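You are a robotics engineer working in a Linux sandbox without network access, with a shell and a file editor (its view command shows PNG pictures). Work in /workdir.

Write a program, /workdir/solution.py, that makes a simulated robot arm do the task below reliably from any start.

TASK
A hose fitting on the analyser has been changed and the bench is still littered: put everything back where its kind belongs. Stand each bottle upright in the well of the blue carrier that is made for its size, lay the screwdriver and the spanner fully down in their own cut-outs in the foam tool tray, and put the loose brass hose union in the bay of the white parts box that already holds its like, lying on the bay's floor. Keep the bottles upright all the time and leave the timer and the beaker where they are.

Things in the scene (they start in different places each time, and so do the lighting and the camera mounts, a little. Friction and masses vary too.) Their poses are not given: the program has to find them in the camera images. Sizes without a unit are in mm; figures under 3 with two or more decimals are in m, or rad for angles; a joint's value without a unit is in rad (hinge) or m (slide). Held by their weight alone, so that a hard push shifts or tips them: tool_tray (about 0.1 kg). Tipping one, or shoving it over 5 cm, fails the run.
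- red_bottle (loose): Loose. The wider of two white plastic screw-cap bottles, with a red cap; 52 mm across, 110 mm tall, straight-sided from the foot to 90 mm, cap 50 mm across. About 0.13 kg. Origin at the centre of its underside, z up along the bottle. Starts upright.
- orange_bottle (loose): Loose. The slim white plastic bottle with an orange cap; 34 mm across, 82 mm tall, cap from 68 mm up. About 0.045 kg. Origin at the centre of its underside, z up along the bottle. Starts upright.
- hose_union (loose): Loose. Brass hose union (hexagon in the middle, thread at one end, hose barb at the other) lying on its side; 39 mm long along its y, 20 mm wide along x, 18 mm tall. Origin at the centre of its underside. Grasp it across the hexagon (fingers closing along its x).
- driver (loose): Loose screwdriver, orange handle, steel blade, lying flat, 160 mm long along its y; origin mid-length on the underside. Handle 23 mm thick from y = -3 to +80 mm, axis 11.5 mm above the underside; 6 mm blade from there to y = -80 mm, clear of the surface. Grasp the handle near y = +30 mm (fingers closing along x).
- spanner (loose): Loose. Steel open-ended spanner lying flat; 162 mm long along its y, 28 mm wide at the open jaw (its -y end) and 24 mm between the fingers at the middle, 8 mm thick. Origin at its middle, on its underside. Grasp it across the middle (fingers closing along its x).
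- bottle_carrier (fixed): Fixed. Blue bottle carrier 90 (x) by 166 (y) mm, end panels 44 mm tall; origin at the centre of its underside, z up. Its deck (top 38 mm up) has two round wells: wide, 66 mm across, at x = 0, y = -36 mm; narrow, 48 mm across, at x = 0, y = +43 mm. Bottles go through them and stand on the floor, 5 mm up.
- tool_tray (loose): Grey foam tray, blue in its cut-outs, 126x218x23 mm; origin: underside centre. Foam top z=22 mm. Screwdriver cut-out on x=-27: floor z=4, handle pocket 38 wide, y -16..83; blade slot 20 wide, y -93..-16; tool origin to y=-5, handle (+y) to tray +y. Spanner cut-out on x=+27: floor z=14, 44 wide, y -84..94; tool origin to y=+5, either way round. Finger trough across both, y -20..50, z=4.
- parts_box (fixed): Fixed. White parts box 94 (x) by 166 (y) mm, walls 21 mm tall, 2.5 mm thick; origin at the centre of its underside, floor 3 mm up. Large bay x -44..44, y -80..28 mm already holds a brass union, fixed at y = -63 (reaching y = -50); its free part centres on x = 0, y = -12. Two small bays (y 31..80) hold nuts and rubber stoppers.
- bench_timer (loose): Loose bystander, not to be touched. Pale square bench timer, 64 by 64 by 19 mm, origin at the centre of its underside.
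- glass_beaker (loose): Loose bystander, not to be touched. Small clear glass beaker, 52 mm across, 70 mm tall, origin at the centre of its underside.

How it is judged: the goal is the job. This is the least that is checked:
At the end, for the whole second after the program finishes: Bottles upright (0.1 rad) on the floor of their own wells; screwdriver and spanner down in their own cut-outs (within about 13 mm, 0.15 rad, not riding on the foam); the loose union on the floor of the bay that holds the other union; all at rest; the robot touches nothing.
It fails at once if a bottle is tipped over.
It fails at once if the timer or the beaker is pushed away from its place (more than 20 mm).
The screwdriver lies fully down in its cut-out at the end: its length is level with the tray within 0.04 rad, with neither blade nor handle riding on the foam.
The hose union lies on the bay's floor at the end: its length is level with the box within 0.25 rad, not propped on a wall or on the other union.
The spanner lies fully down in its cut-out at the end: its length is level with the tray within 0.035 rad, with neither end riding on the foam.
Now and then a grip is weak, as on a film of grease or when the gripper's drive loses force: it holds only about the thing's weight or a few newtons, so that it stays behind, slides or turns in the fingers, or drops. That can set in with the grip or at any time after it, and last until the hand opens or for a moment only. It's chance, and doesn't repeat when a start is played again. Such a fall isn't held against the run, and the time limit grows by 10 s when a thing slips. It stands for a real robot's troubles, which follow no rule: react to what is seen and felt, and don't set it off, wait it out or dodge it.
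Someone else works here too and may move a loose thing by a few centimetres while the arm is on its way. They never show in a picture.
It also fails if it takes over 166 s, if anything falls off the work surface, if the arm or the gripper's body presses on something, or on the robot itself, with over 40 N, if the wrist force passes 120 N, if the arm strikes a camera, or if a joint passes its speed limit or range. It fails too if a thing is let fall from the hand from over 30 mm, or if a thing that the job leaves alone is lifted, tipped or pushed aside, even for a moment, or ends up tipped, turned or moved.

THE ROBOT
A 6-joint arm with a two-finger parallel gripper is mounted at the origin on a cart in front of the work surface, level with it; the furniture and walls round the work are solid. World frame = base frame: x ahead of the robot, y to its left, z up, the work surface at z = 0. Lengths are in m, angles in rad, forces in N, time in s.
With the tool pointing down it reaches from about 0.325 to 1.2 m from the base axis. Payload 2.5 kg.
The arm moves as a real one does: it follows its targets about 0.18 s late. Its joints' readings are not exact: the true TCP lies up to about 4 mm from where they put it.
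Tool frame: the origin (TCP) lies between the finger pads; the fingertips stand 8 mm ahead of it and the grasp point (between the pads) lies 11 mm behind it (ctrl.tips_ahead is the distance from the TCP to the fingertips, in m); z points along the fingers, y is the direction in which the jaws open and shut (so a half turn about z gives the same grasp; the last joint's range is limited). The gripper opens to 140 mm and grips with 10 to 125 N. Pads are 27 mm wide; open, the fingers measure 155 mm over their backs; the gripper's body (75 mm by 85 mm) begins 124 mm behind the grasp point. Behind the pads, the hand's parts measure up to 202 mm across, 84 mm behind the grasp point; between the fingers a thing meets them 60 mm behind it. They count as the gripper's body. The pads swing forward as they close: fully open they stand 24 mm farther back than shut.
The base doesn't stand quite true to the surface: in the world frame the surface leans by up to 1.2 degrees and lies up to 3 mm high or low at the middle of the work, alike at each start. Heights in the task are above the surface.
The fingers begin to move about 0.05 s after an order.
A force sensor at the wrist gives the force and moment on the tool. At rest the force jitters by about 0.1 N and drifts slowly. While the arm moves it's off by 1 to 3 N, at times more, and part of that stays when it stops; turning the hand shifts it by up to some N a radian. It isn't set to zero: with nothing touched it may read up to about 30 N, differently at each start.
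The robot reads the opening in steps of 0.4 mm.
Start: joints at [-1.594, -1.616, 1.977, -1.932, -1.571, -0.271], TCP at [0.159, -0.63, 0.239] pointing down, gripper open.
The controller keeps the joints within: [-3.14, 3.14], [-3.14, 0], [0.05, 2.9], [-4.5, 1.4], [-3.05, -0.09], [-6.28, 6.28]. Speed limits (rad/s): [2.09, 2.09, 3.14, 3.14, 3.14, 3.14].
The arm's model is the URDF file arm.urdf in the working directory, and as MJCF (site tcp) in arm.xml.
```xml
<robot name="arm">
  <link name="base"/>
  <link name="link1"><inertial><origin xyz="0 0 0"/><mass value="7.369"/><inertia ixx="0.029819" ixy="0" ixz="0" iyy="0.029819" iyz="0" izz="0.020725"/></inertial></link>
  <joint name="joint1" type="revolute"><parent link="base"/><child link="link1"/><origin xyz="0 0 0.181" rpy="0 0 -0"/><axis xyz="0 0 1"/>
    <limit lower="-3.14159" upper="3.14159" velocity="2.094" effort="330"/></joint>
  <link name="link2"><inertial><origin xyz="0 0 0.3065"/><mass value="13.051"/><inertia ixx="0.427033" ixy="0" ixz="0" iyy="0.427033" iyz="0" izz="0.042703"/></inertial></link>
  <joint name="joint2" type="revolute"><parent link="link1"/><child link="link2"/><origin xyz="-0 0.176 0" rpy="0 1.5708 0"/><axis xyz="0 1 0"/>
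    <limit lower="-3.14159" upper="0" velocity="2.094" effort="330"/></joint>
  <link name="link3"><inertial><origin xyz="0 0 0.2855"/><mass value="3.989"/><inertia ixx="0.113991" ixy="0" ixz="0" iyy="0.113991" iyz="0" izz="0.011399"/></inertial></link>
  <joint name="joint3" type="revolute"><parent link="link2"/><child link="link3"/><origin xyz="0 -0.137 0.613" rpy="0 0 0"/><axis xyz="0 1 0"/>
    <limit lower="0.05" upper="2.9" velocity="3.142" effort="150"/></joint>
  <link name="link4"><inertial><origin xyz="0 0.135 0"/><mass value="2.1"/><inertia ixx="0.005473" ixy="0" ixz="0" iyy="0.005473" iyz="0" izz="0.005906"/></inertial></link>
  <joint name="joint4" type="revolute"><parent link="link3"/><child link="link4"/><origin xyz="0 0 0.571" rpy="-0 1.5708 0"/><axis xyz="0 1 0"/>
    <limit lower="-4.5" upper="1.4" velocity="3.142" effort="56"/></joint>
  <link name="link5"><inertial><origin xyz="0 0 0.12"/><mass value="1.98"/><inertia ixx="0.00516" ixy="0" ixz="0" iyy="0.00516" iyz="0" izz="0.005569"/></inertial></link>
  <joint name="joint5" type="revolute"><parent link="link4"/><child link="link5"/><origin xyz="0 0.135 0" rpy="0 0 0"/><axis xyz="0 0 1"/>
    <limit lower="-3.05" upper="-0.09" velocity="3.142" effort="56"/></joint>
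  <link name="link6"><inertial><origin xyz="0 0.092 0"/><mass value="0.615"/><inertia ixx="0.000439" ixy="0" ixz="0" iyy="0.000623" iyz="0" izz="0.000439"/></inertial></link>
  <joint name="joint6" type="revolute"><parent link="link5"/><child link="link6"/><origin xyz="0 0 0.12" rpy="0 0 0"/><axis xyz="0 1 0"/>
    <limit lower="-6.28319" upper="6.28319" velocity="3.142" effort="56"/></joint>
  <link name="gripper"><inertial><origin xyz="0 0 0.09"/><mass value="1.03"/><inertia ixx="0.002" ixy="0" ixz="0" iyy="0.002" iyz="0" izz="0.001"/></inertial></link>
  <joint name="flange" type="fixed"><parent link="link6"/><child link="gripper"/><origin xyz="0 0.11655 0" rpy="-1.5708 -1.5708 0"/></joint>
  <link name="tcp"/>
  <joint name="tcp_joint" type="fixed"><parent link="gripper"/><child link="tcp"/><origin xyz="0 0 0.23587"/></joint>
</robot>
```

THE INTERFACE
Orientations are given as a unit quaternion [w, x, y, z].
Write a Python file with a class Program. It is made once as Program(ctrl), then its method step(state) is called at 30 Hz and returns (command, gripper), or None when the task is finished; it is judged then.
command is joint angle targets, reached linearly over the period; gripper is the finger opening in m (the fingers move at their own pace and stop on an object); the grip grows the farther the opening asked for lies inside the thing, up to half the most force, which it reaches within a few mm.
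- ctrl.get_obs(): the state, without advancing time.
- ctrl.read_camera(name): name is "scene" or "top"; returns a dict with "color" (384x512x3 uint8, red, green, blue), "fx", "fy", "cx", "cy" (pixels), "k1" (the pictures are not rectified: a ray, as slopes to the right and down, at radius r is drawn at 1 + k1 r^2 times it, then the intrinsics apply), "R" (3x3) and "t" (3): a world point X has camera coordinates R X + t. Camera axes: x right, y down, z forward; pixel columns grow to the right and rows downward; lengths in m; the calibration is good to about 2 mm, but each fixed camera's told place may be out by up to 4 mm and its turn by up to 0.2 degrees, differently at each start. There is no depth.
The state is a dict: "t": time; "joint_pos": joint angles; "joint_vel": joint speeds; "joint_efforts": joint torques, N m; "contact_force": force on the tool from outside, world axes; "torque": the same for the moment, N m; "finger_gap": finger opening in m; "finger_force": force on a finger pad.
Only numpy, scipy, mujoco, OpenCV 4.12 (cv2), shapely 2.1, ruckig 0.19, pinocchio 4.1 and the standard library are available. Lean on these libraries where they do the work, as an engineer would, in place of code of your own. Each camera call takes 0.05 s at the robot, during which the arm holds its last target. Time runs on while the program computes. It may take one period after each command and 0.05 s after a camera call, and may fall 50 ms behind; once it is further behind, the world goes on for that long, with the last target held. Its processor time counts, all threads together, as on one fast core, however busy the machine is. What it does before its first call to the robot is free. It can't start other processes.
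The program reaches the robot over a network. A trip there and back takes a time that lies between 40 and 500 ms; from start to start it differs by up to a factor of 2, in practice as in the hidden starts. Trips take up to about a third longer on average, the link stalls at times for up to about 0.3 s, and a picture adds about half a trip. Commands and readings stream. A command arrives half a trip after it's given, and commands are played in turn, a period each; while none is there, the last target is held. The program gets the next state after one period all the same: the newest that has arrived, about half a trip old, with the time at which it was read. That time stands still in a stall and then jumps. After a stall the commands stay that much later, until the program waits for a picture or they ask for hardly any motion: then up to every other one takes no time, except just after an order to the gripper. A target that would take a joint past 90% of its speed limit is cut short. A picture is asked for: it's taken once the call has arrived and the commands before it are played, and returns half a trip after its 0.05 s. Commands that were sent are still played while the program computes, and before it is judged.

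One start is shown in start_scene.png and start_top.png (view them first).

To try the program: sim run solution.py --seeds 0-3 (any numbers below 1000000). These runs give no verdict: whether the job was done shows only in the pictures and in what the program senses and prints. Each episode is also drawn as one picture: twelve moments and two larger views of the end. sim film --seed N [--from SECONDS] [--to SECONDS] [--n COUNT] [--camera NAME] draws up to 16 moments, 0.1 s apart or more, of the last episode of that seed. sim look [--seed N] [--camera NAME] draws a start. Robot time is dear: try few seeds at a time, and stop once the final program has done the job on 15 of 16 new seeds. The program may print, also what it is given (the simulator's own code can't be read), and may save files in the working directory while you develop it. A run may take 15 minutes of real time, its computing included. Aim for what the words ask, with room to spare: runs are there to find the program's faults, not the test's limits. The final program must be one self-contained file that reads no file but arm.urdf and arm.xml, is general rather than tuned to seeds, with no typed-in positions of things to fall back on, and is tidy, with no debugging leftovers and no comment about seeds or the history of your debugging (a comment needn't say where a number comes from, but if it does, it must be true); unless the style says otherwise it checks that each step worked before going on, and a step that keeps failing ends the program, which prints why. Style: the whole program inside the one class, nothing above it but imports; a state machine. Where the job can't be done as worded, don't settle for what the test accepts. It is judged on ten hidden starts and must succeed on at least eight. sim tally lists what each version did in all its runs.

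```bash
cd /workdir; ls -la; cat arm.xml; sim --help; nproc
```

View /workdir/start_scene.png

View /workdir/start_top.png

```text
total 572
drwxr-xr-x  3 agent agent   4096 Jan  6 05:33 .
drwxr-xr-x 23 root  root    4096 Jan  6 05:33 ..
-rw-r--r--  1 agent agent   2862 Jan  1  1970 arm.urdf
-rw-r--r--  1 agent agent   1916 Jan  1  1970 arm.xml
drwxr-xr-x  2 agent agent   4096 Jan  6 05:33 pics
-rw-r--r--  1 agent agent 230509 Jan  1  1970 start_scene.png
-rw-r--r--  1 agent agent 330807 Jan  1  1970 start_top.png
<mujoco model="arm">
  <compiler angle="radian" eulerseq="XYZ"/>
  <worldbody>
    <body name="link1" pos="0 0 0.181" euler="0 0 -0">
      <joint name="joint1" axis="0 0 1" range="-3.14159 3.14159" armature="7.39"/>
      <inertial pos="0 0 0" mass="7.369" fullinertia="0.029819 0.029819 0.020725 0 0 0"/>
      <body name="link2" pos="-0 0.176 0" euler="0 1.5708 0">
        <joint name="joint2" axis="0 1 0" range="-3.14159 0" armature="7.4"/>
        <inertial pos="0 0 0.3065" mass="13.051" fullinertia="0.427033 0.427033 0.042703 0 0 0"/>
        <body name="link3" pos="0 -0.137 0.613" euler="0 0 0">
          <joint name="joint3" axis="0 1 0" range="0.05 2.9" armature="2.78"/>
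          <inertial pos="0 0 0.2855" mass="3.989" fullinertia="0.113991 0.113991 0.011399 0 0 0"/>
          <body name="link4" pos="0 0 0.571" euler="-0 1.5708 0">
            <joint name="joint4" axis="0 1 0" range="-4.5 1.4" armature="0.849"/>
            <inertial pos="0 0.135 0" mass="2.1" fullinertia="0.005473 0.005473 0.005906 0 0 0"/>
            <body name="link5" pos="0 0.135 0" euler="0 0 0">
              <joint name="joint5" axis="0 0 1" range="-3.05 -0.09" armature="0.84"/>
              <inertial pos="0 0 0.12" mass="1.98" fullinertia="0.00516 0.00516 0.005569 0 0 0"/>
              <body name="link6" pos="0 0 0.12" euler="0 0 0">
                <joint name="joint6" axis="0 1 0" range="-6.28319 6.28319" armature="0.833"/>
                <inertial pos="0 0.092 0" mass="0.615" fullinertia="0.000439 0.000623 0.000439 0 0 0"/>
                <body name="gripper" pos="0 0.11655 0" euler="-1.5708 -1.5708 0">
                  <inertial pos="0 0 0.090" mass="1.03" diaginertia="0.002 0.002 0.001"/>
                  <site name="tcp" pos="0 0 0.23587"/>
                </body>
              </body>
            </body>
          </body>
        </body>
      </body>
    </body>
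  </worldbody>
</mujoco>usage: sim [-h] {run,look,film,tally} ...

positional arguments:
  {run,look,film,tally}

options:
  -h, --help            show this help message and exit
4
```

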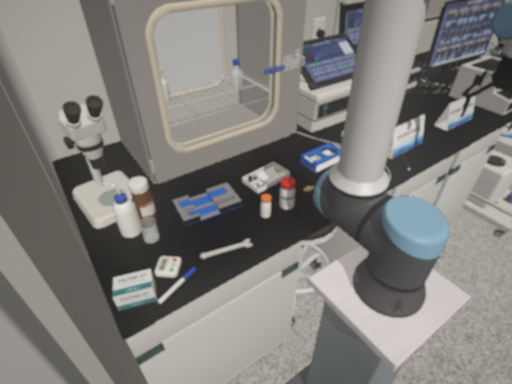

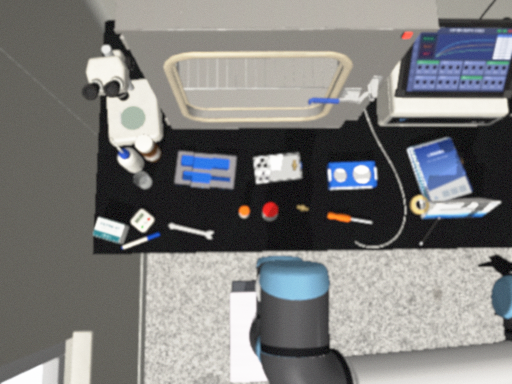

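```bash
cd /workdir; sim run --help; sim look --help; sim film --help; sim tally; ls pics; python3 -c "import matplotlib; print(matplotlib.__version__)"; python3 -V; for s in 1 2; do sim look --seed $s; done
```

```text
usage: sim run [-h] [--seeds SEEDS] [--film] program

positional arguments:
  program

options:
  -h, --help     show this help message and exit
  --seeds SEEDS
  --film
usage: sim look [-h] [--seed SEED] [--camera CAMERA]

options:
  -h, --help       show this help message and exit
  --seed SEED
  --camera CAMERA
usage: sim film [-h] [--seed SEED] [--from START] [--to STOP] [--n N]
                [--camera CAMERA]

options:
  -h, --help       show this help message and exit
  --seed SEED
  --from START
  --to STOP
  --n N
  --camera CAMERA
no runs yet
Python 3.13.15
picture: /workdir/pics/look_1.png
picture: /workdir/pics/look_2.png
Traceback (most recent call last):
  File "<string>", line 1, in <module>
    import matplotlib; print(matplotlib.__version__)
    ^^^^^^^^^^^^^^^^^
ModuleNotFoundError: No module named 'matplotlib'
```

View /workdir/pics/look_1.png

View /workdir/pics/look_2.png

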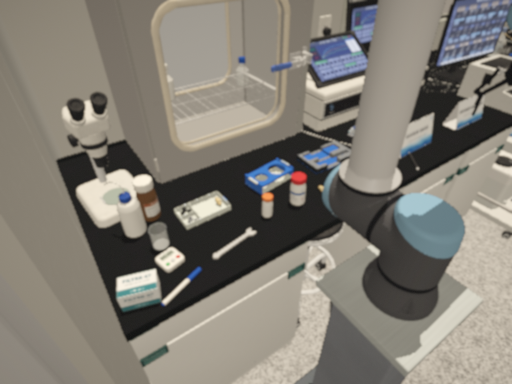

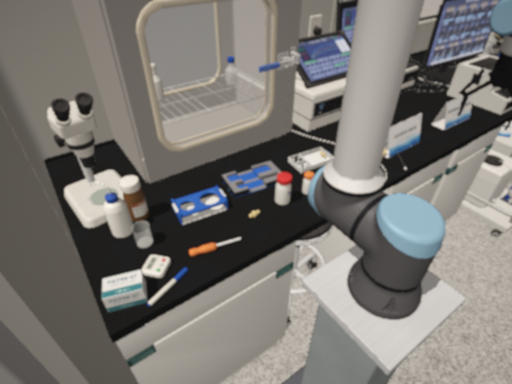

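```bash
cd /workdir; mkdir -p cap; cat > cap.py <<'E'
import numpy as np, pickle, time, os
class Program:
    def __init__(s, ctrl):
        s.c=ctrl
        print([a for a in dir(ctrl) if not a.startswith('_')], ctrl.tips_ahead)
        d={'obs':ctrl.get_obs()}
        for n in ('top','scene'):
            d[n]=[]
            for k in range(3):
                d[n].append(ctrl.read_camera(n)); print(ctrl.get_obs()['t'])
        print(d['obs'])
        for n in ('top','scene'):
            c=d[n][0]; print({k:v for k,v in c.items() if k!='color'}, -np.array(c['R']).T@c['t'])
        pickle.dump(d,open('/workdir/cap/%d.pkl'%time.time_ns(),'wb'))
    def step(s,st): return None
E
time sim run cap.py --seeds 0-7; ls cap pics
```

```text
seed 0: ran (2.15 s)
  peaks (forces smoothed over 0.04 s; joint_speed as a share of its limit): {'wrist_N': 0.03, 'joint_speed': 0.0}
  printed:
    ['PlanningError', 'get_obs', 'read_camera', 'tips_ahead'] 0.008
    0.1167
    0.2583
    0.4
    0.5417
    0.6833
    0.825
    {'t': 0.0, 'joint_pos': array([-1.59400457, -1.61630231,  1.9774086 , -1.93189833, -1.57079922,
           -0.27101187]), 'joint_vel': array([ 1.78510240e-03, -1.13082191e-03, -3.85593071e-03, -1.18731892e-03,
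           -3.22971545e-03, -7.12394339e-05]), 'joint_efforts': array([ 4.98569444e-01, -4.14387511e+01, -4.43479058e+01, -4.23768149e+00,
            1.66742511e-03,  8.37024366e-03]), 'contact_force': array([ 2.77323201,  4.98812114, -8.33328422]), 'torque': array([ 0.17148102, -0.01434329,  0.04973181]), 'finger_force': 0.0, 'finger_gap': 0.13986700000000002}
    {'fx': 422.58674805148416, 'fy': 422.58674805148416, 'cx': 252.98024299850442, 'cy': 194.1516899211934, 'k1': -0.022501387799590877, 'R': array([[ 0.00401024, -0.99984696,  0.0170287 ],
           [-0.98324889, -0.00704561, -0.18213177],
           [ 0.18222387, -0.01601306, -0.98312667]]), 't': array([0.10557367, 0.50008199, 1.44810867])} [0.22740172 0.13226954 1.51295728]
    {'fx': 330.2824209829499, 'fy': 330.2824209829499, 'cx': 257.1356621932538, 'cy': 194.74843385080172, 'k1': -0.0020549302044946226, 'R': array([[-0.60347359, -0.79732098, -0.00994439],
           [-0.49897375,  0.38733057, -0.77524204],
           [ 0.62196851, -0.4628761 , -0.63158601]]), 't': array([0.34603143, 0.22795961, 0.89172376])} [-0.2320574   0.60036001  0.7433652 ]
seed 1: ran (1.97 s)
  peaks (forces smoothed over 0.04 s; joint_speed as a share of its limit): {'wrist_N': 0.03, 'joint_speed': 0.0}
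  printed:
    ['PlanningError', 'get_obs', 'read_camera', 'tips_ahead'] 0.008
    0.0917
    0.2083
    0.325
    0.4333
    0.55
    0.6583
    {'t': 0.0, 'joint_pos': array([-1.59399906, -1.61629726,  1.97740092, -1.93190381, -1.57079767,
           -0.2709973 ]), 'joint_vel': array([-0.0007544 ,  0.00065935, -0.0033143 ,  0.00018823,  0.00383692,
            0.00313303]), 'joint_efforts': array([ 5.03070461e-01, -4.14659687e+01, -4.43376329e+01, -4.23459907e+00,
            2.46036049e-02,  1.93965038e-02]), 'contact_force': array([ 0.64831929, -4.99918471, -2.15542971]), 'torque': array([0.02172227, 0.00295148, 0.0188442 ]), 'finger_force': 0.0, 'finger_gap': 0.13986700000000002}
    {'fx': 422.58674805148416, 'fy': 422.58674805148416, 'cx': 252.98024299850442, 'cy': 194.1516899211934, 'k1': -0.022501387799590877, 'R': array([[-0.01914972, -0.99964836,  0.01834269],
           [-0.98678485,  0.01594451, -0.16124959],
           [ 0.16090042, -0.02118818, -0.98674319]]), 't': array([0.09743618, 0.46821503, 1.45581777])} [0.22965168 0.12078259 1.5102305 ]
    {'fx': 330.2824209829499, 'fy': 330.2824209829499, 'cx': 257.1356621932538, 'cy': 194.74843385080172, 'k1': -0.0020549302044946226, 'R': array([[-0.56828414, -0.82279494,  0.00784973],
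           [-0.52179941,  0.35298483, -0.77661257],
           [ 0.63622206, -0.44543259, -0.6299296 ]]), 't': array([0.37962765, 0.24933857, 0.8842713 ])} [-0.21675182  0.61822624  0.74768816]
seed 2: ran (2.0 s)
  peaks (forces smoothed over 0.04 s; joint_speed as a share of its limit): {'wrist_N': 0.03, 'joint_speed': 0.0}
  printed:
    ['PlanningError', 'get_obs', 'read_camera', 'tips_ahead'] 0.008
    0.1
    0.2167
    0.3333
    0.45
    0.5667
    0.6833
    {'t': 0.0, 'joint_pos': array([-1.59399165, -1.61629707,  1.97740446, -1.93189884, -1.57080366,
           -0.27099288]), 'joint_vel': array([-0.00121235, -0.00163347,  0.00215692,  0.00166605,  0.00205751,
           -0.00277152]), 'joint_efforts': array([ 4.98644008e-01, -4.14842647e+01, -4.43487169e+01, -4.23809527e+00,
            3.55079316e-03, -1.48834377e-02]), 'contact_force': array([-0.21040527, -1.70450156, -7.21629784]), 'torque': array([ 0.029953  , -0.10950524,  0.02668562]), 'finger_force': 0.0, 'finger_gap': 0.13986700000000002}
    {'fx': 422.58674805148416, 'fy': 422.58674805148416, 'cx': 252.98024299850442, 'cy': 194.1516899211934, 'k1': -0.022501387799590877, 'R': array([[-0.02870481, -0.99956098,  0.00733998],
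           [-0.98369349,  0.02694335, -0.17782344],
           [ 0.17754761, -0.01232468, -0.98403503]]), 't': array([0.10942347, 0.48089548, 1.4758077 ])} [0.21416861 0.11460735 1.5369578 ]
    {'fx': 330.2824209829499, 'fy': 330.2824209829499, 'cx': 257.1356621932538, 'cy': 194.74843385080172, 'k1': -0.0020549302044946226, 'R': array([[-0.57670596, -0.8168421 ,  0.01338735],
           [-0.52363254,  0.35701697, -0.77352947],
           [ 0.62707193, -0.45310911, -0.63361892]]), 't': array([0.34272176, 0.24588347, 0.89700142])} [-0.23608215  0.5986045   0.75396704]
seed 3: ran (2.06 s)
  peaks (forces smoothed over 0.04 s; joint_speed as a share of its limit): {'wrist_N': 0.03, 'joint_speed': 0.0}
  printed:
    ['PlanningError', 'get_obs', 'read_camera', 'tips_ahead'] 0.008
    0.1
    0.225
    0.3583
    0.4833
    0.6083
    0.7333
    {'t': 0.0, 'joint_pos': array([-1.59399699, -1.61629806,  1.97739896, -1.93189947, -1.57079025,
           -0.2710002 ]), 'joint_vel': array([-0.00181713,  0.00184683,  0.00022352,  0.00239707, -0.00089313,
           -0.00190913]), 'joint_efforts': array([ 4.81271915e-01, -4.15150038e+01, -4.43533930e+01, -4.21480906e+00,
            1.33453339e-02, -2.90870843e-03]), 'contact_force': array([2.42856244, 0.15623883, 0.55103934]), 'torque': array([-0.01181386, -0.02984512,  0.02705662]), 'finger_force': 0.0, 'finger_gap': 0.13986700000000002}
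    {'fx': 422.58674805148416, 'fy': 422.58674805148416, 'cx': 252.98024299850442, 'cy': 194.1516899211934, 'k1': -0.022501387799590877, 'R': array([[-0.01241412, -0.9998774 ,  0.00954367],
           [-0.98587169,  0.01064468, -0.16716371],
           [ 0.16704163, -0.01148402, -0.98588296]]), 't': array([0.10220129, 0.48133997, 1.47362221])} [0.22965194 0.11398816 1.53230623]
    {'fx': 330.2824209829499, 'fy': 330.2824209829499, 'cx': 257.1356621932538, 'cy': 194.74843385080172, 'k1': -0.0020549302044946226, 'R': array([[-0.55638375, -0.8303514 ,  0.03088164],
           [-0.53905815,  0.33241834, -0.77389557],
           [ 0.63233965, -0.44722992, -0.63255985]]), 't': array([0.35661646, 0.26135038, 0.89584585])} [-0.22718019  0.60988839  0.75792112]
seed 4: ran (1.96 s)
  peaks (forces smoothed over 0.04 s; joint_speed as a share of its limit): {'wrist_N': 0.03, 'joint_speed': 0.0}
  printed:
    ['PlanningError', 'get_obs', 'read_camera', 'tips_ahead'] 0.008
    0.0917
    0.2
    0.3167
    0.425
    0.5333
    0.6417
    {'t': 0.0, 'joint_pos': array([-1.59399776, -1.61629703,  1.9774029 , -1.93189505, -1.57079652,
           -0.27100058]), 'joint_vel': array([-0.00045263,  0.0008816 , -0.00122291, -0.00129814, -0.00186262,
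            0.00080231]), 'joint_efforts': array([ 4.95024235e-01, -4.15003691e+01, -4.43534859e+01, -4.22986422e+00,
           -1.50115710e-02, -1.12903346e-02]), 'contact_force': array([-6.23240591, -0.67227681, -1.79840705]), 'torque': array([-0.03242136,  0.17081076,  0.06750013]), 'finger_force': 0.0, 'finger_gap': 0.13986700000000002}
    {'fx': 422.58674805148416, 'fy': 422.58674805148416, 'cx': 252.98024299850442, 'cy': 194.1516899211934, 'k1': -0.022501387799590877, 'R': array([[-0.03120695, -0.99936614,  0.01713001],
           [-0.98253485,  0.02752691, -0.18403136],
           [ 0.18344317, -0.02257389, -0.98277109]]), 't': array([0.10056198, 0.50157606, 1.44198563])} [0.23143178 0.11924262 1.50772489]
    {'fx': 330.2824209829499, 'fy': 330.2824209829499, 'cx': 257.1356621932538, 'cy': 194.74843385080172, 'k1': -0.0020549302044946226, 'R': array([[-0.58153288, -0.81333674,  0.01740275],
           [-0.52759385,  0.36077187, -0.76908283],
           [ 0.61924489, -0.45642854, -0.63891216]]), 't': array([0.36387288, 0.2497535 , 0.91054672])} [-0.22047895  0.62144665  0.76750811]
seed 5: ran (2.07 s)
  peaks (forces smoothed over 0.04 s; joint_speed as a share of its limit): {'wrist_N': 0.03, 'joint_speed': 0.0}
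  printed:
    ['PlanningError', 'get_obs', 'read_camera', 'tips_ahead'] 0.008
    0.1
    0.2333
    0.3583
    0.4833
    0.6167
    0.7417
    {'t': 0.0, 'joint_pos': array([-1.59399657, -1.61630287,  1.97740147, -1.93190787, -1.57079547,
           -0.2710075 ]), 'joint_vel': array([ 0.0009466 ,  0.00388768, -0.00196873, -0.00293661,  0.00096415,
           -0.00012898]), 'joint_efforts': array([ 4.97077304e-01, -4.15384106e+01, -4.43742755e+01, -4.22029760e+00,
           -2.05823788e-02,  9.73104187e-03]), 'contact_force': array([ 0.99916338, -5.81525864, -1.18850741]), 'torque': array([-0.40665873, -0.03421003, -0.18789807]), 'finger_force': 0.0, 'finger_gap': 0.13986700000000002}
    {'fx': 422.58674805148416, 'fy': 422.58674805148416, 'cx': 252.98024299850442, 'cy': 194.1516899211934, 'k1': -0.022501387799590877, 'R': array([[-0.01827507, -0.99972292,  0.0148357 ],
           [-0.9820082 ,  0.01515796, -0.18822895],
           [ 0.18795191, -0.01800868, -0.98201312]]), 't': array([0.10113531, 0.4890389 , 1.47307774])} [0.20522068 0.12022264 1.53713253]
    {'fx': 330.2824209829499, 'fy': 330.2824209829499, 'cx': 257.1356621932538, 'cy': 194.74843385080172, 'k1': -0.0020549302044946226, 'R': array([[-0.57441202, -0.81856446,  0.00174985],
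           [-0.49841295,  0.34805445, -0.79400417],
           [ 0.64933455, -0.45695769, -0.60790979]]), 't': array([0.38187916, 0.26074271, 0.88617292])} [-0.22610917  0.62678358  0.74507576]
seed 6: ran (2.09 s)
  peaks (forces smoothed over 0.04 s; joint_speed as a share of its limit): {'wrist_N': 0.03, 'joint_speed': 0.0}
  printed:
    ['PlanningError', 'get_obs', 'read_camera', 'tips_ahead'] 0.008
    0.1083
    0.2417
    0.375
    0.5
    0.6333
    0.7667
    {'t': 0.0, 'joint_pos': array([-1.59400507, -1.61630377,  1.97740127, -1.93190183, -1.57080549,
           -0.27099383]), 'joint_vel': array([-2.03652126e-03,  3.17816031e-03,  9.21737420e-05, -1.58809881e-03,
           -1.34415637e-03,  1.07627634e-03]), 'joint_efforts': array([ 4.88570017e-01, -4.15025598e+01, -4.43500902e+01, -4.21041322e+00,
            2.34150645e-02,  9.34908310e-03]), 'contact_force': array([-2.46256624,  6.74649626,  0.72273023]), 'torque': array([ 0.21152696,  0.08689757, -0.17664662]), 'finger_force': 0.0, 'finger_gap': 0.13986700000000002}
    {'fx': 422.58674805148416, 'fy': 422.58674805148416, 'cx': 252.98024299850442, 'cy': 194.1516899211934, 'k1': -0.022501387799590877, 'R': array([[ 0.02281324, -0.99964529,  0.0137425 ],
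           [-0.98440162, -0.02485975, -0.17417074],
           [ 0.17445059, -0.00955474, -0.98461957]]), 't': array([0.07495812, 0.48073973, 1.47689835])} [0.21388514 0.10099399 1.5368837 ]
    {'fx': 330.2824209829499, 'fy': 330.2824209829499, 'cx': 257.1356621932538, 'cy': 194.74843385080172, 'k1': -0.0020549302044946226, 'R': array([[-0.59531146, -0.80347732, -0.00533584],
           [-0.50301603,  0.37785606, -0.77730282],
           [ 0.62656137, -0.46005326, -0.62910401]]), 't': array([0.37994455, 0.25250761, 0.90654205])} [-0.21480351  0.62692292  0.76861144]
seed 7: ran (2.07 s)
  peaks (forces smoothed over 0.04 s; joint_speed as a share of its limit): {'wrist_N': 0.03, 'joint_speed': 0.0}
  printed:
    ['PlanningError', 'get_obs', 'read_camera', 'tips_ahead'] 0.008
    0.1
    0.2333
    0.3583
    0.4833
    0.6167
    0.7417
    {'t': 0.0, 'joint_pos': array([-1.59400305, -1.61629684,  1.9774001 , -1.93190998, -1.57079647,
           -0.27100572]), 'joint_vel': array([-1.51567194e-03,  1.50711870e-04,  1.56663847e-05,  6.71793141e-04,
            2.87739283e-03, -2.19398570e-03]), 'joint_efforts': array([ 4.94485282e-01, -4.14791583e+01, -4.43669136e+01, -4.19061872e+00,
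           -1.23532921e-02, -2.87973316e-02]), 'contact_force': array([ 1.43927969, -4.71781333,  0.48172665]), 'torque': array([-0.10102852, -0.04214026, -0.05084524]), 'finger_force': 0.0, 'finger_gap': 0.13986700000000002}
    {'fx': 422.58674805148416, 'fy': 422.58674805148416, 'cx': 252.98024299850442, 'cy': 194.1516899211934, 'k1': -0.022501387799590877, 'R': array([[-0.01642619, -0.99922426,  0.03579181],
           [-0.98586502,  0.01021648, -0.16722973],
           [ 0.16673434, -0.03803284, -0.98526807]]), 't': array([0.08049631, 0.47876349, 1.45047328])} [0.23147472 0.13070821 1.50628739]
    {'fx': 330.2824209829499, 'fy': 330.2824209829499, 'cx': 257.1356621932538, 'cy': 194.74843385080172, 'k1': -0.0020549302044946226, 'R': array([[-0.57679772, -0.81688621,  0.00114465],
           [-0.49319652,  0.34712495, -0.79765999],
           [ 0.65120011, -0.460653  , -0.60310632]]), 't': array([0.35207709, 0.26027836, 0.8858999 ])} [-0.24545246  0.60535025  0.74150246]
8 run
cap:
1799213653868685877.pkl
1799213654320343660.pkl
1799213654750670578.pkl
1799213654752030899.pkl
1799213660277915622.pkl
1799213660584805271.pkl
1799213661029891949.pkl
1799213661402572106.pkl

pics:
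look_1.png
look_2.png

real	0m12.470s
user	0m0.024s
sys	0m0.004s
```

```bash
cd /workdir; cat > util.py <<'E'
import numpy as np, cv2, pickle, glob
def load(): return [pickle.load(open(f,'rb')) for f in sorted(glob.glob('/workdir/cap/*.pkl'))]
def proj(c,X):
    P=X@np.array(c['R']).T+c['t']; s=P[...,:2]/P[...,2:]
    s=s*(1+c['k1']*(s**2).sum(-1,keepdims=True))
    return s*[c['fx'],c['fy']]+[c['cx'],c['cy']]
def ortho(c,img=None,x=(0.3,0.9),y=(-0.6,0.7),z=0,res=0.001):
    xs=np.arange(x[1],x[0],-res); ys=np.arange(y[1],y[0],-res)
    X,Y=np.meshgrid(xs,ys,indexing='ij')
    uv=proj(c,np.stack([X,Y,X*0+z],-1)).astype(np.float32)
    return cv2.remap(c['color'] if img is None else img,uv[...,0],uv[...,1],cv2.INTER_CUBIC)
E
python3 -c "
from util import *
D=load()
for k in range(2):
  im=np.vstack([ortho(d['top'][0],x=(0.35,0.85)) for d in D[4*k:4*k+4]])
  cv2.imwrite('o%d.png'%k,im[...,::-1])
d=D[0]
a=np.array([c['color'] for c in d['top']]).astype(float)
print(a.std(0).mean(), a[0,235:245,280:290,1], a[1,235:245,280:290,1])
"
```

View /workdir/o0.png

View /workdir/o1.png

```text
1.7189504183338653 [[26. 33. 19. 26. 28. 25. 26. 29. 32. 24.]
 [34. 31. 30. 26. 31. 27. 27. 23. 32. 25.]
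 [29. 28. 22. 29. 21. 29. 31. 30. 27. 27.]
 [32. 24. 24. 26. 27. 27. 34. 36. 27. 26.]
 [25. 28. 27. 30. 30. 29. 28. 26. 18. 22.]
 [26. 25. 21. 33. 30. 26. 31. 24. 30. 29.]
 [27. 25. 27. 29. 30. 27. 26. 25. 30. 25.]
 [23. 28. 30. 30. 30. 21. 26. 25. 28. 36.]
 [27. 23. 22. 23. 27. 32. 26. 27. 20. 26.]
 [25. 36. 29. 33. 27. 34. 32. 38. 35. 30.]] [[31. 23. 29. 28. 26. 25. 29. 33. 27. 32.]
 [30. 27. 32. 33. 23. 18. 35. 22. 24. 26.]
 [26. 29. 26. 25. 27. 25. 28. 30. 27. 34.]
 [29. 30. 23. 33. 24. 27. 30. 32. 24. 28.]
 [19. 26. 33. 24. 27. 30. 28. 29. 25. 25.]
 [24. 23. 26. 28. 22. 29. 26. 32. 29. 29.]
 [29. 17. 20. 25. 27. 33. 29. 27. 24. 28.]
 [32. 28. 22. 33. 24. 33. 29. 29. 28. 25.]
 [22. 27. 33. 29. 22. 26. 29. 29. 28. 31.]
 [34. 37. 31. 30. 31. 34. 27. 36. 37. 38.]]
```

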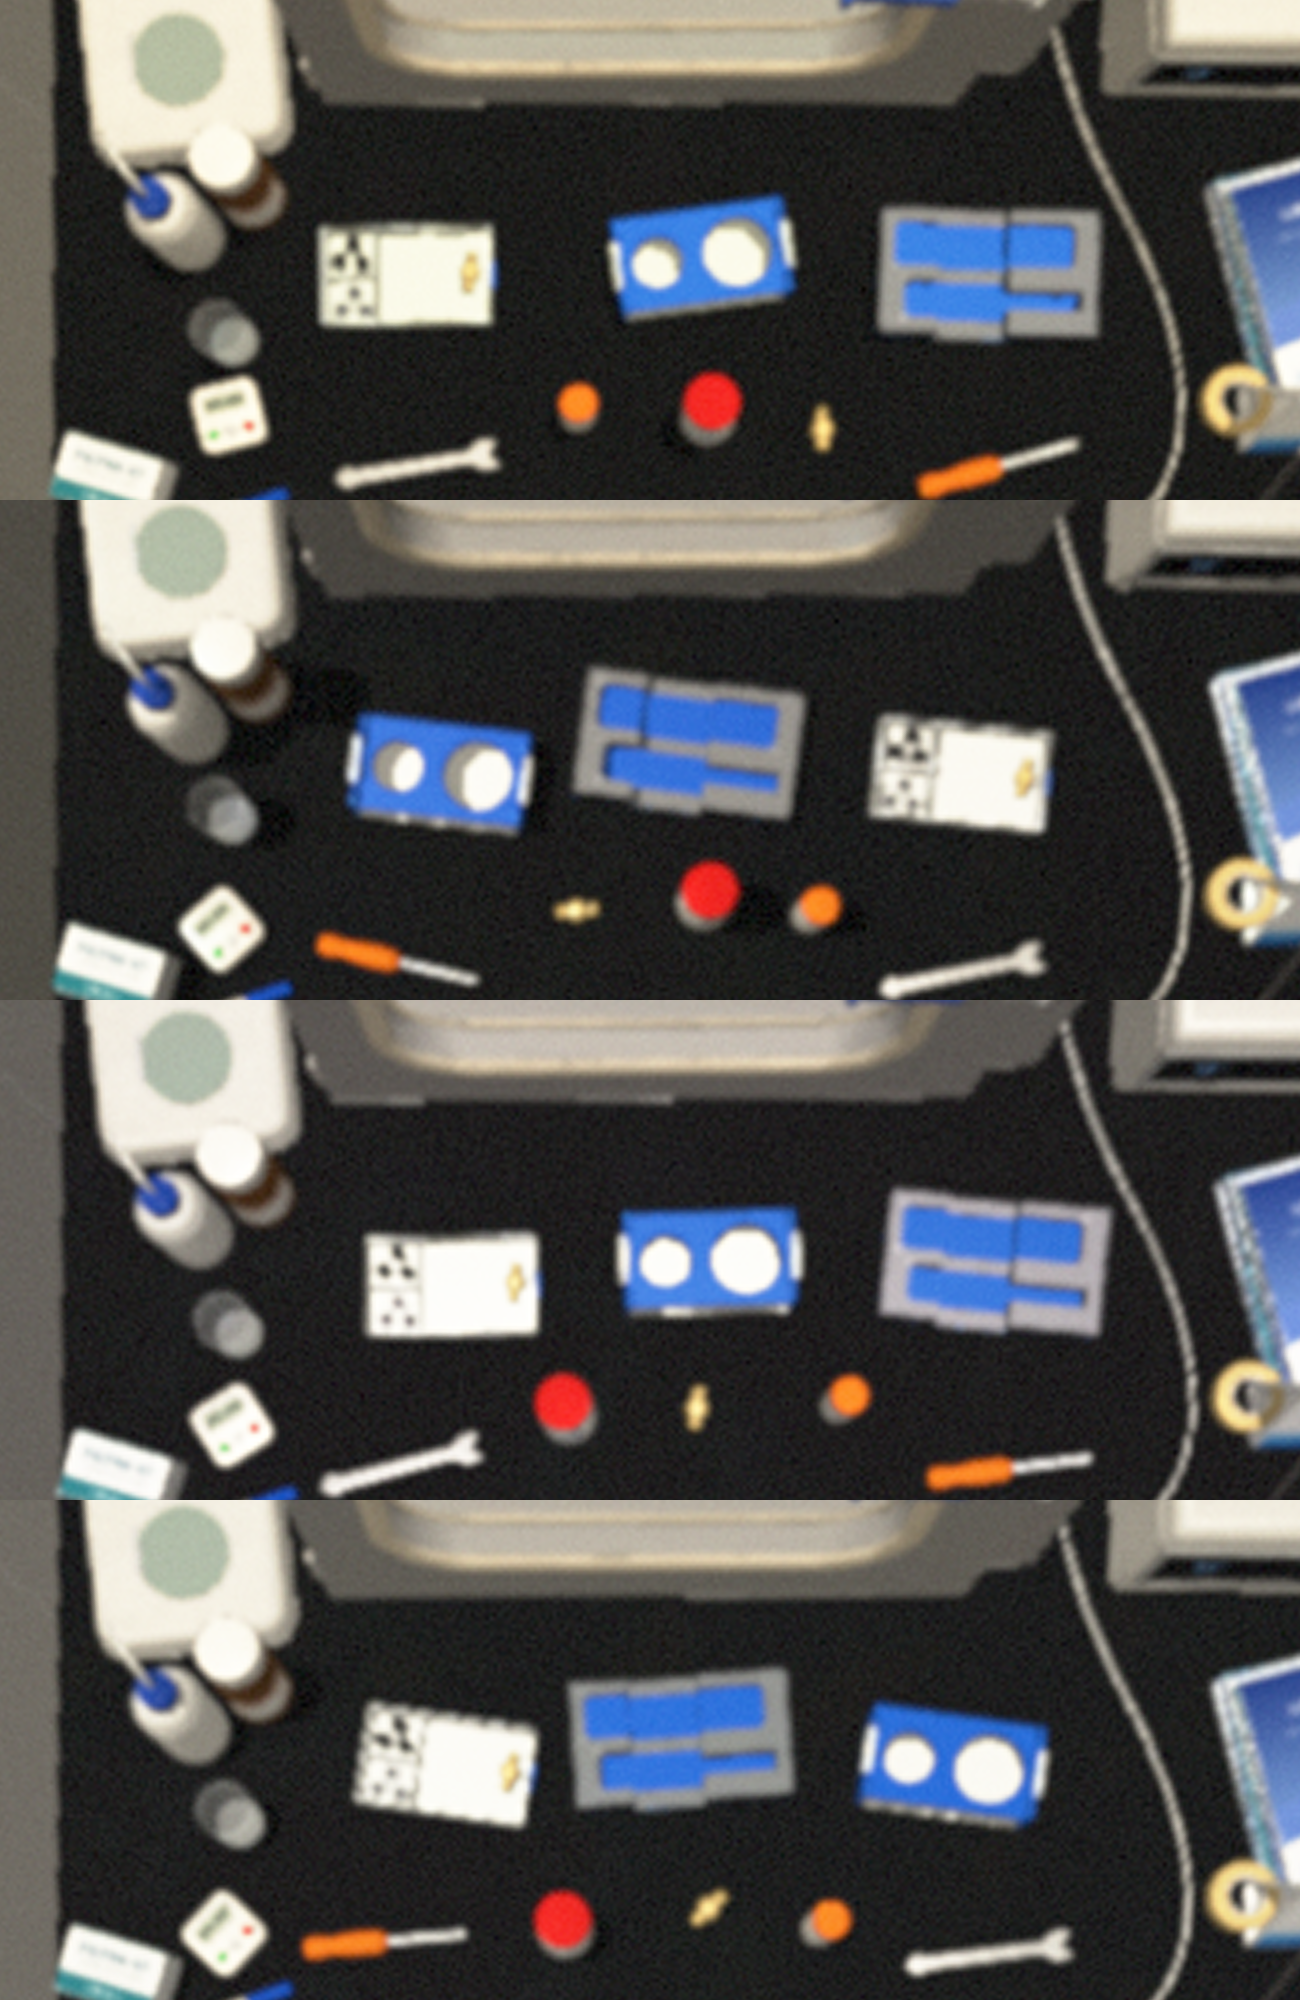

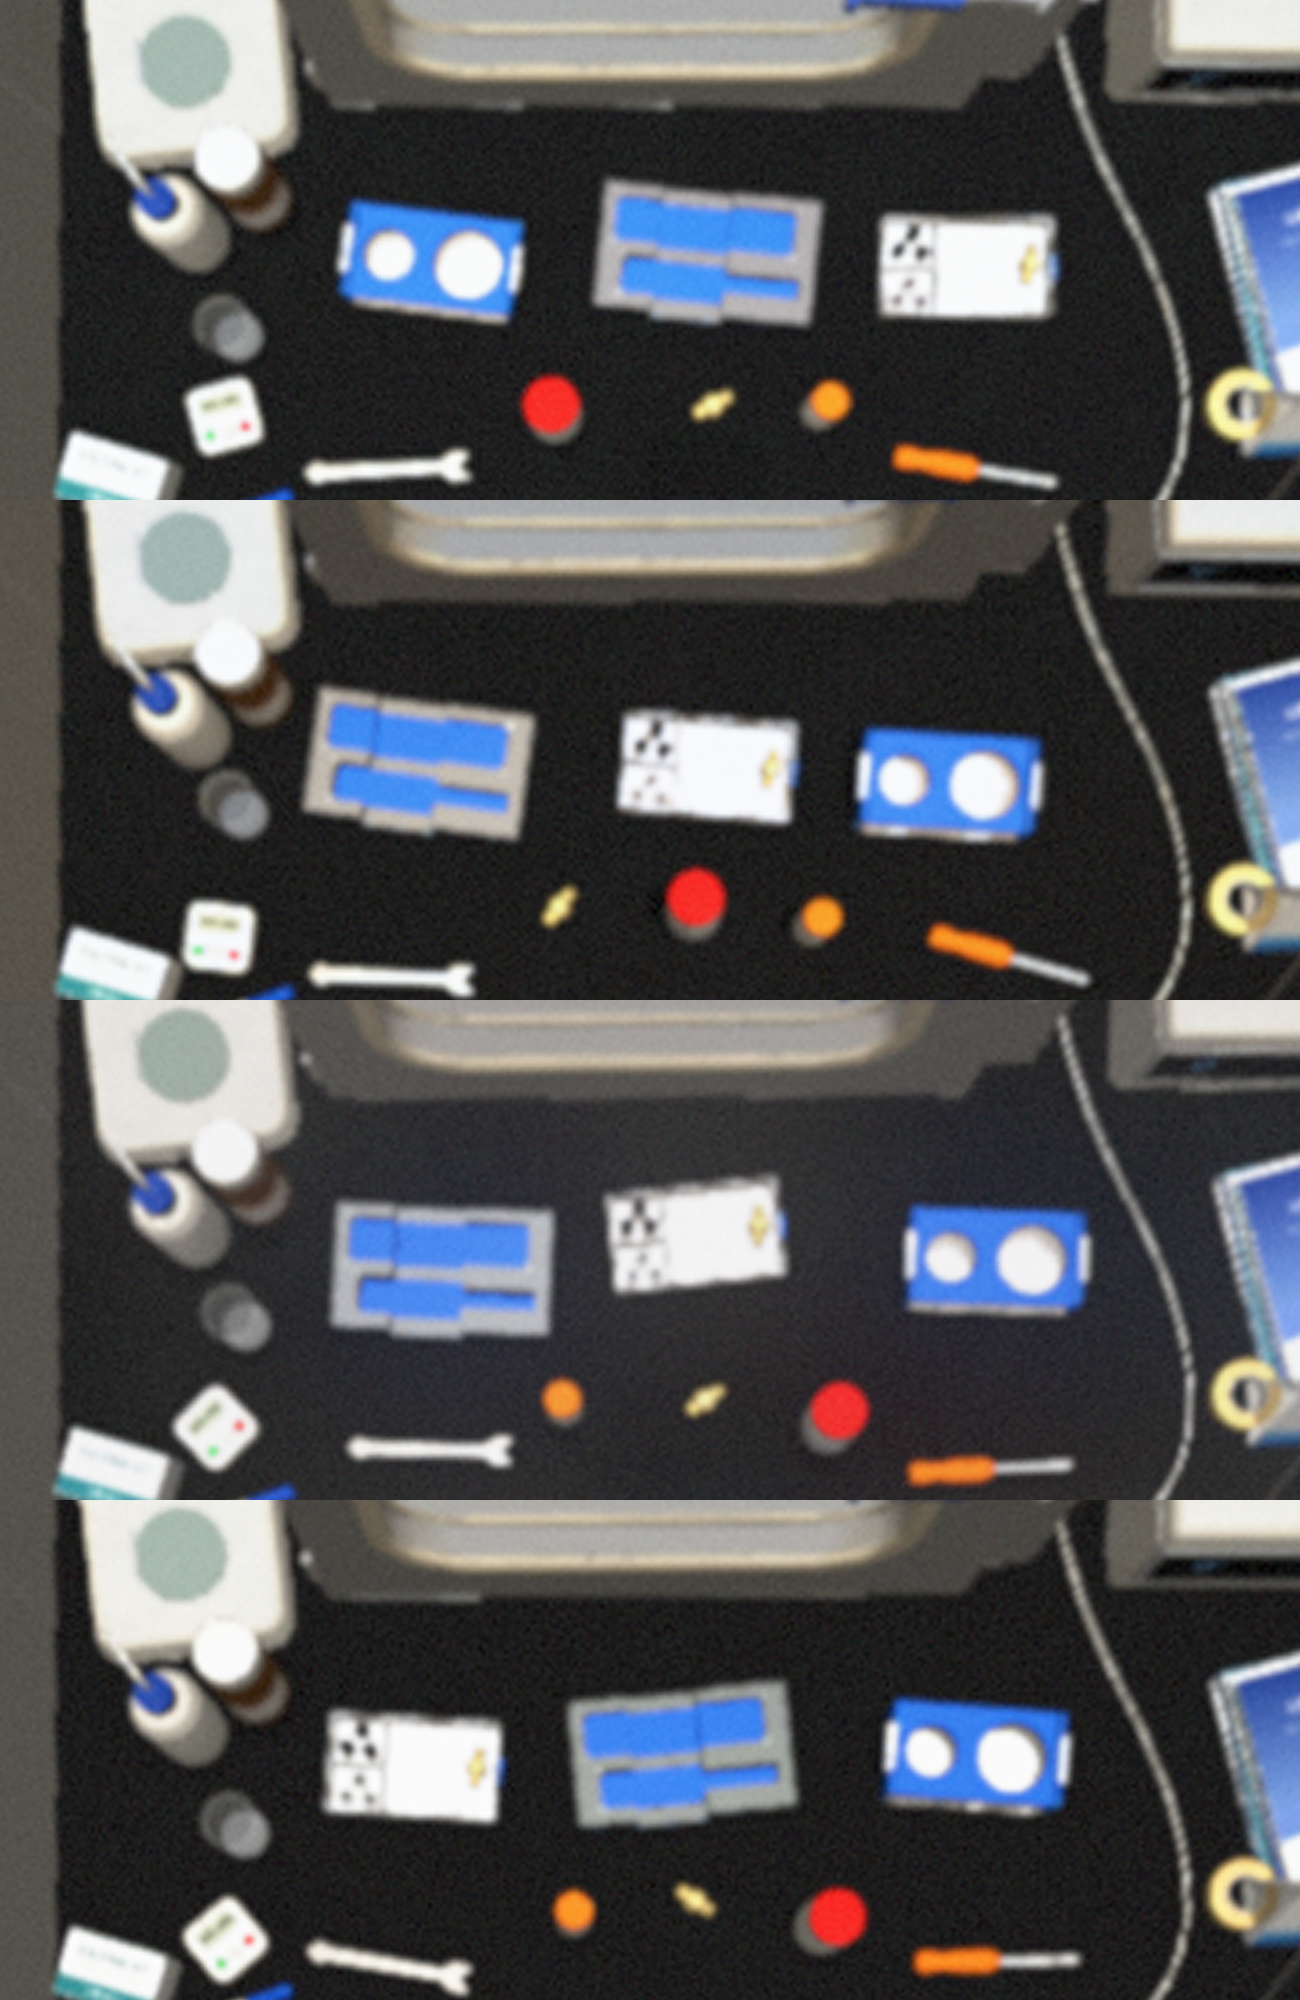

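```bash
cd /workdir; cat > t1.py <<'E'
from util import *
D=load()
for i,d in enumerate(D): print(i,d['top'][0]['t'])
d=[d for d in D if abs(d['top'][0]['t'][0]-0.10557367)<1e-6][0]
m=lambda n:np.mean([c['color'] for c in d[n]],0).astype(np.uint8)
a=cv2.resize(m('top')[50:270,130:460],None,fx=4,fy=4,interpolation=cv2.INTER_CUBIC)
b=cv2.resize(m('scene')[20:290,130:460],None,fx=4,fy=4,interpolation=cv2.INTER_CUBIC)
cv2.imwrite('a.png',np.vstack([a,b])[...,::-1])
E
python3 t1.py
```

View /workdir/a.png

```text
0 [0.09743618 0.46821503 1.45581777]
1 [0.10942347 0.48089548 1.4758077 ]
2 [0.10220129 0.48133997 1.47362221]
3 [0.10557367 0.50008199 1.44810867]
4 [0.10056198 0.50157606 1.44198563]
5 [0.10113531 0.4890389  1.47307774]
6 [0.07495812 0.48073973 1.47689835]
7 [0.08049631 0.47876349 1.45047328]
```

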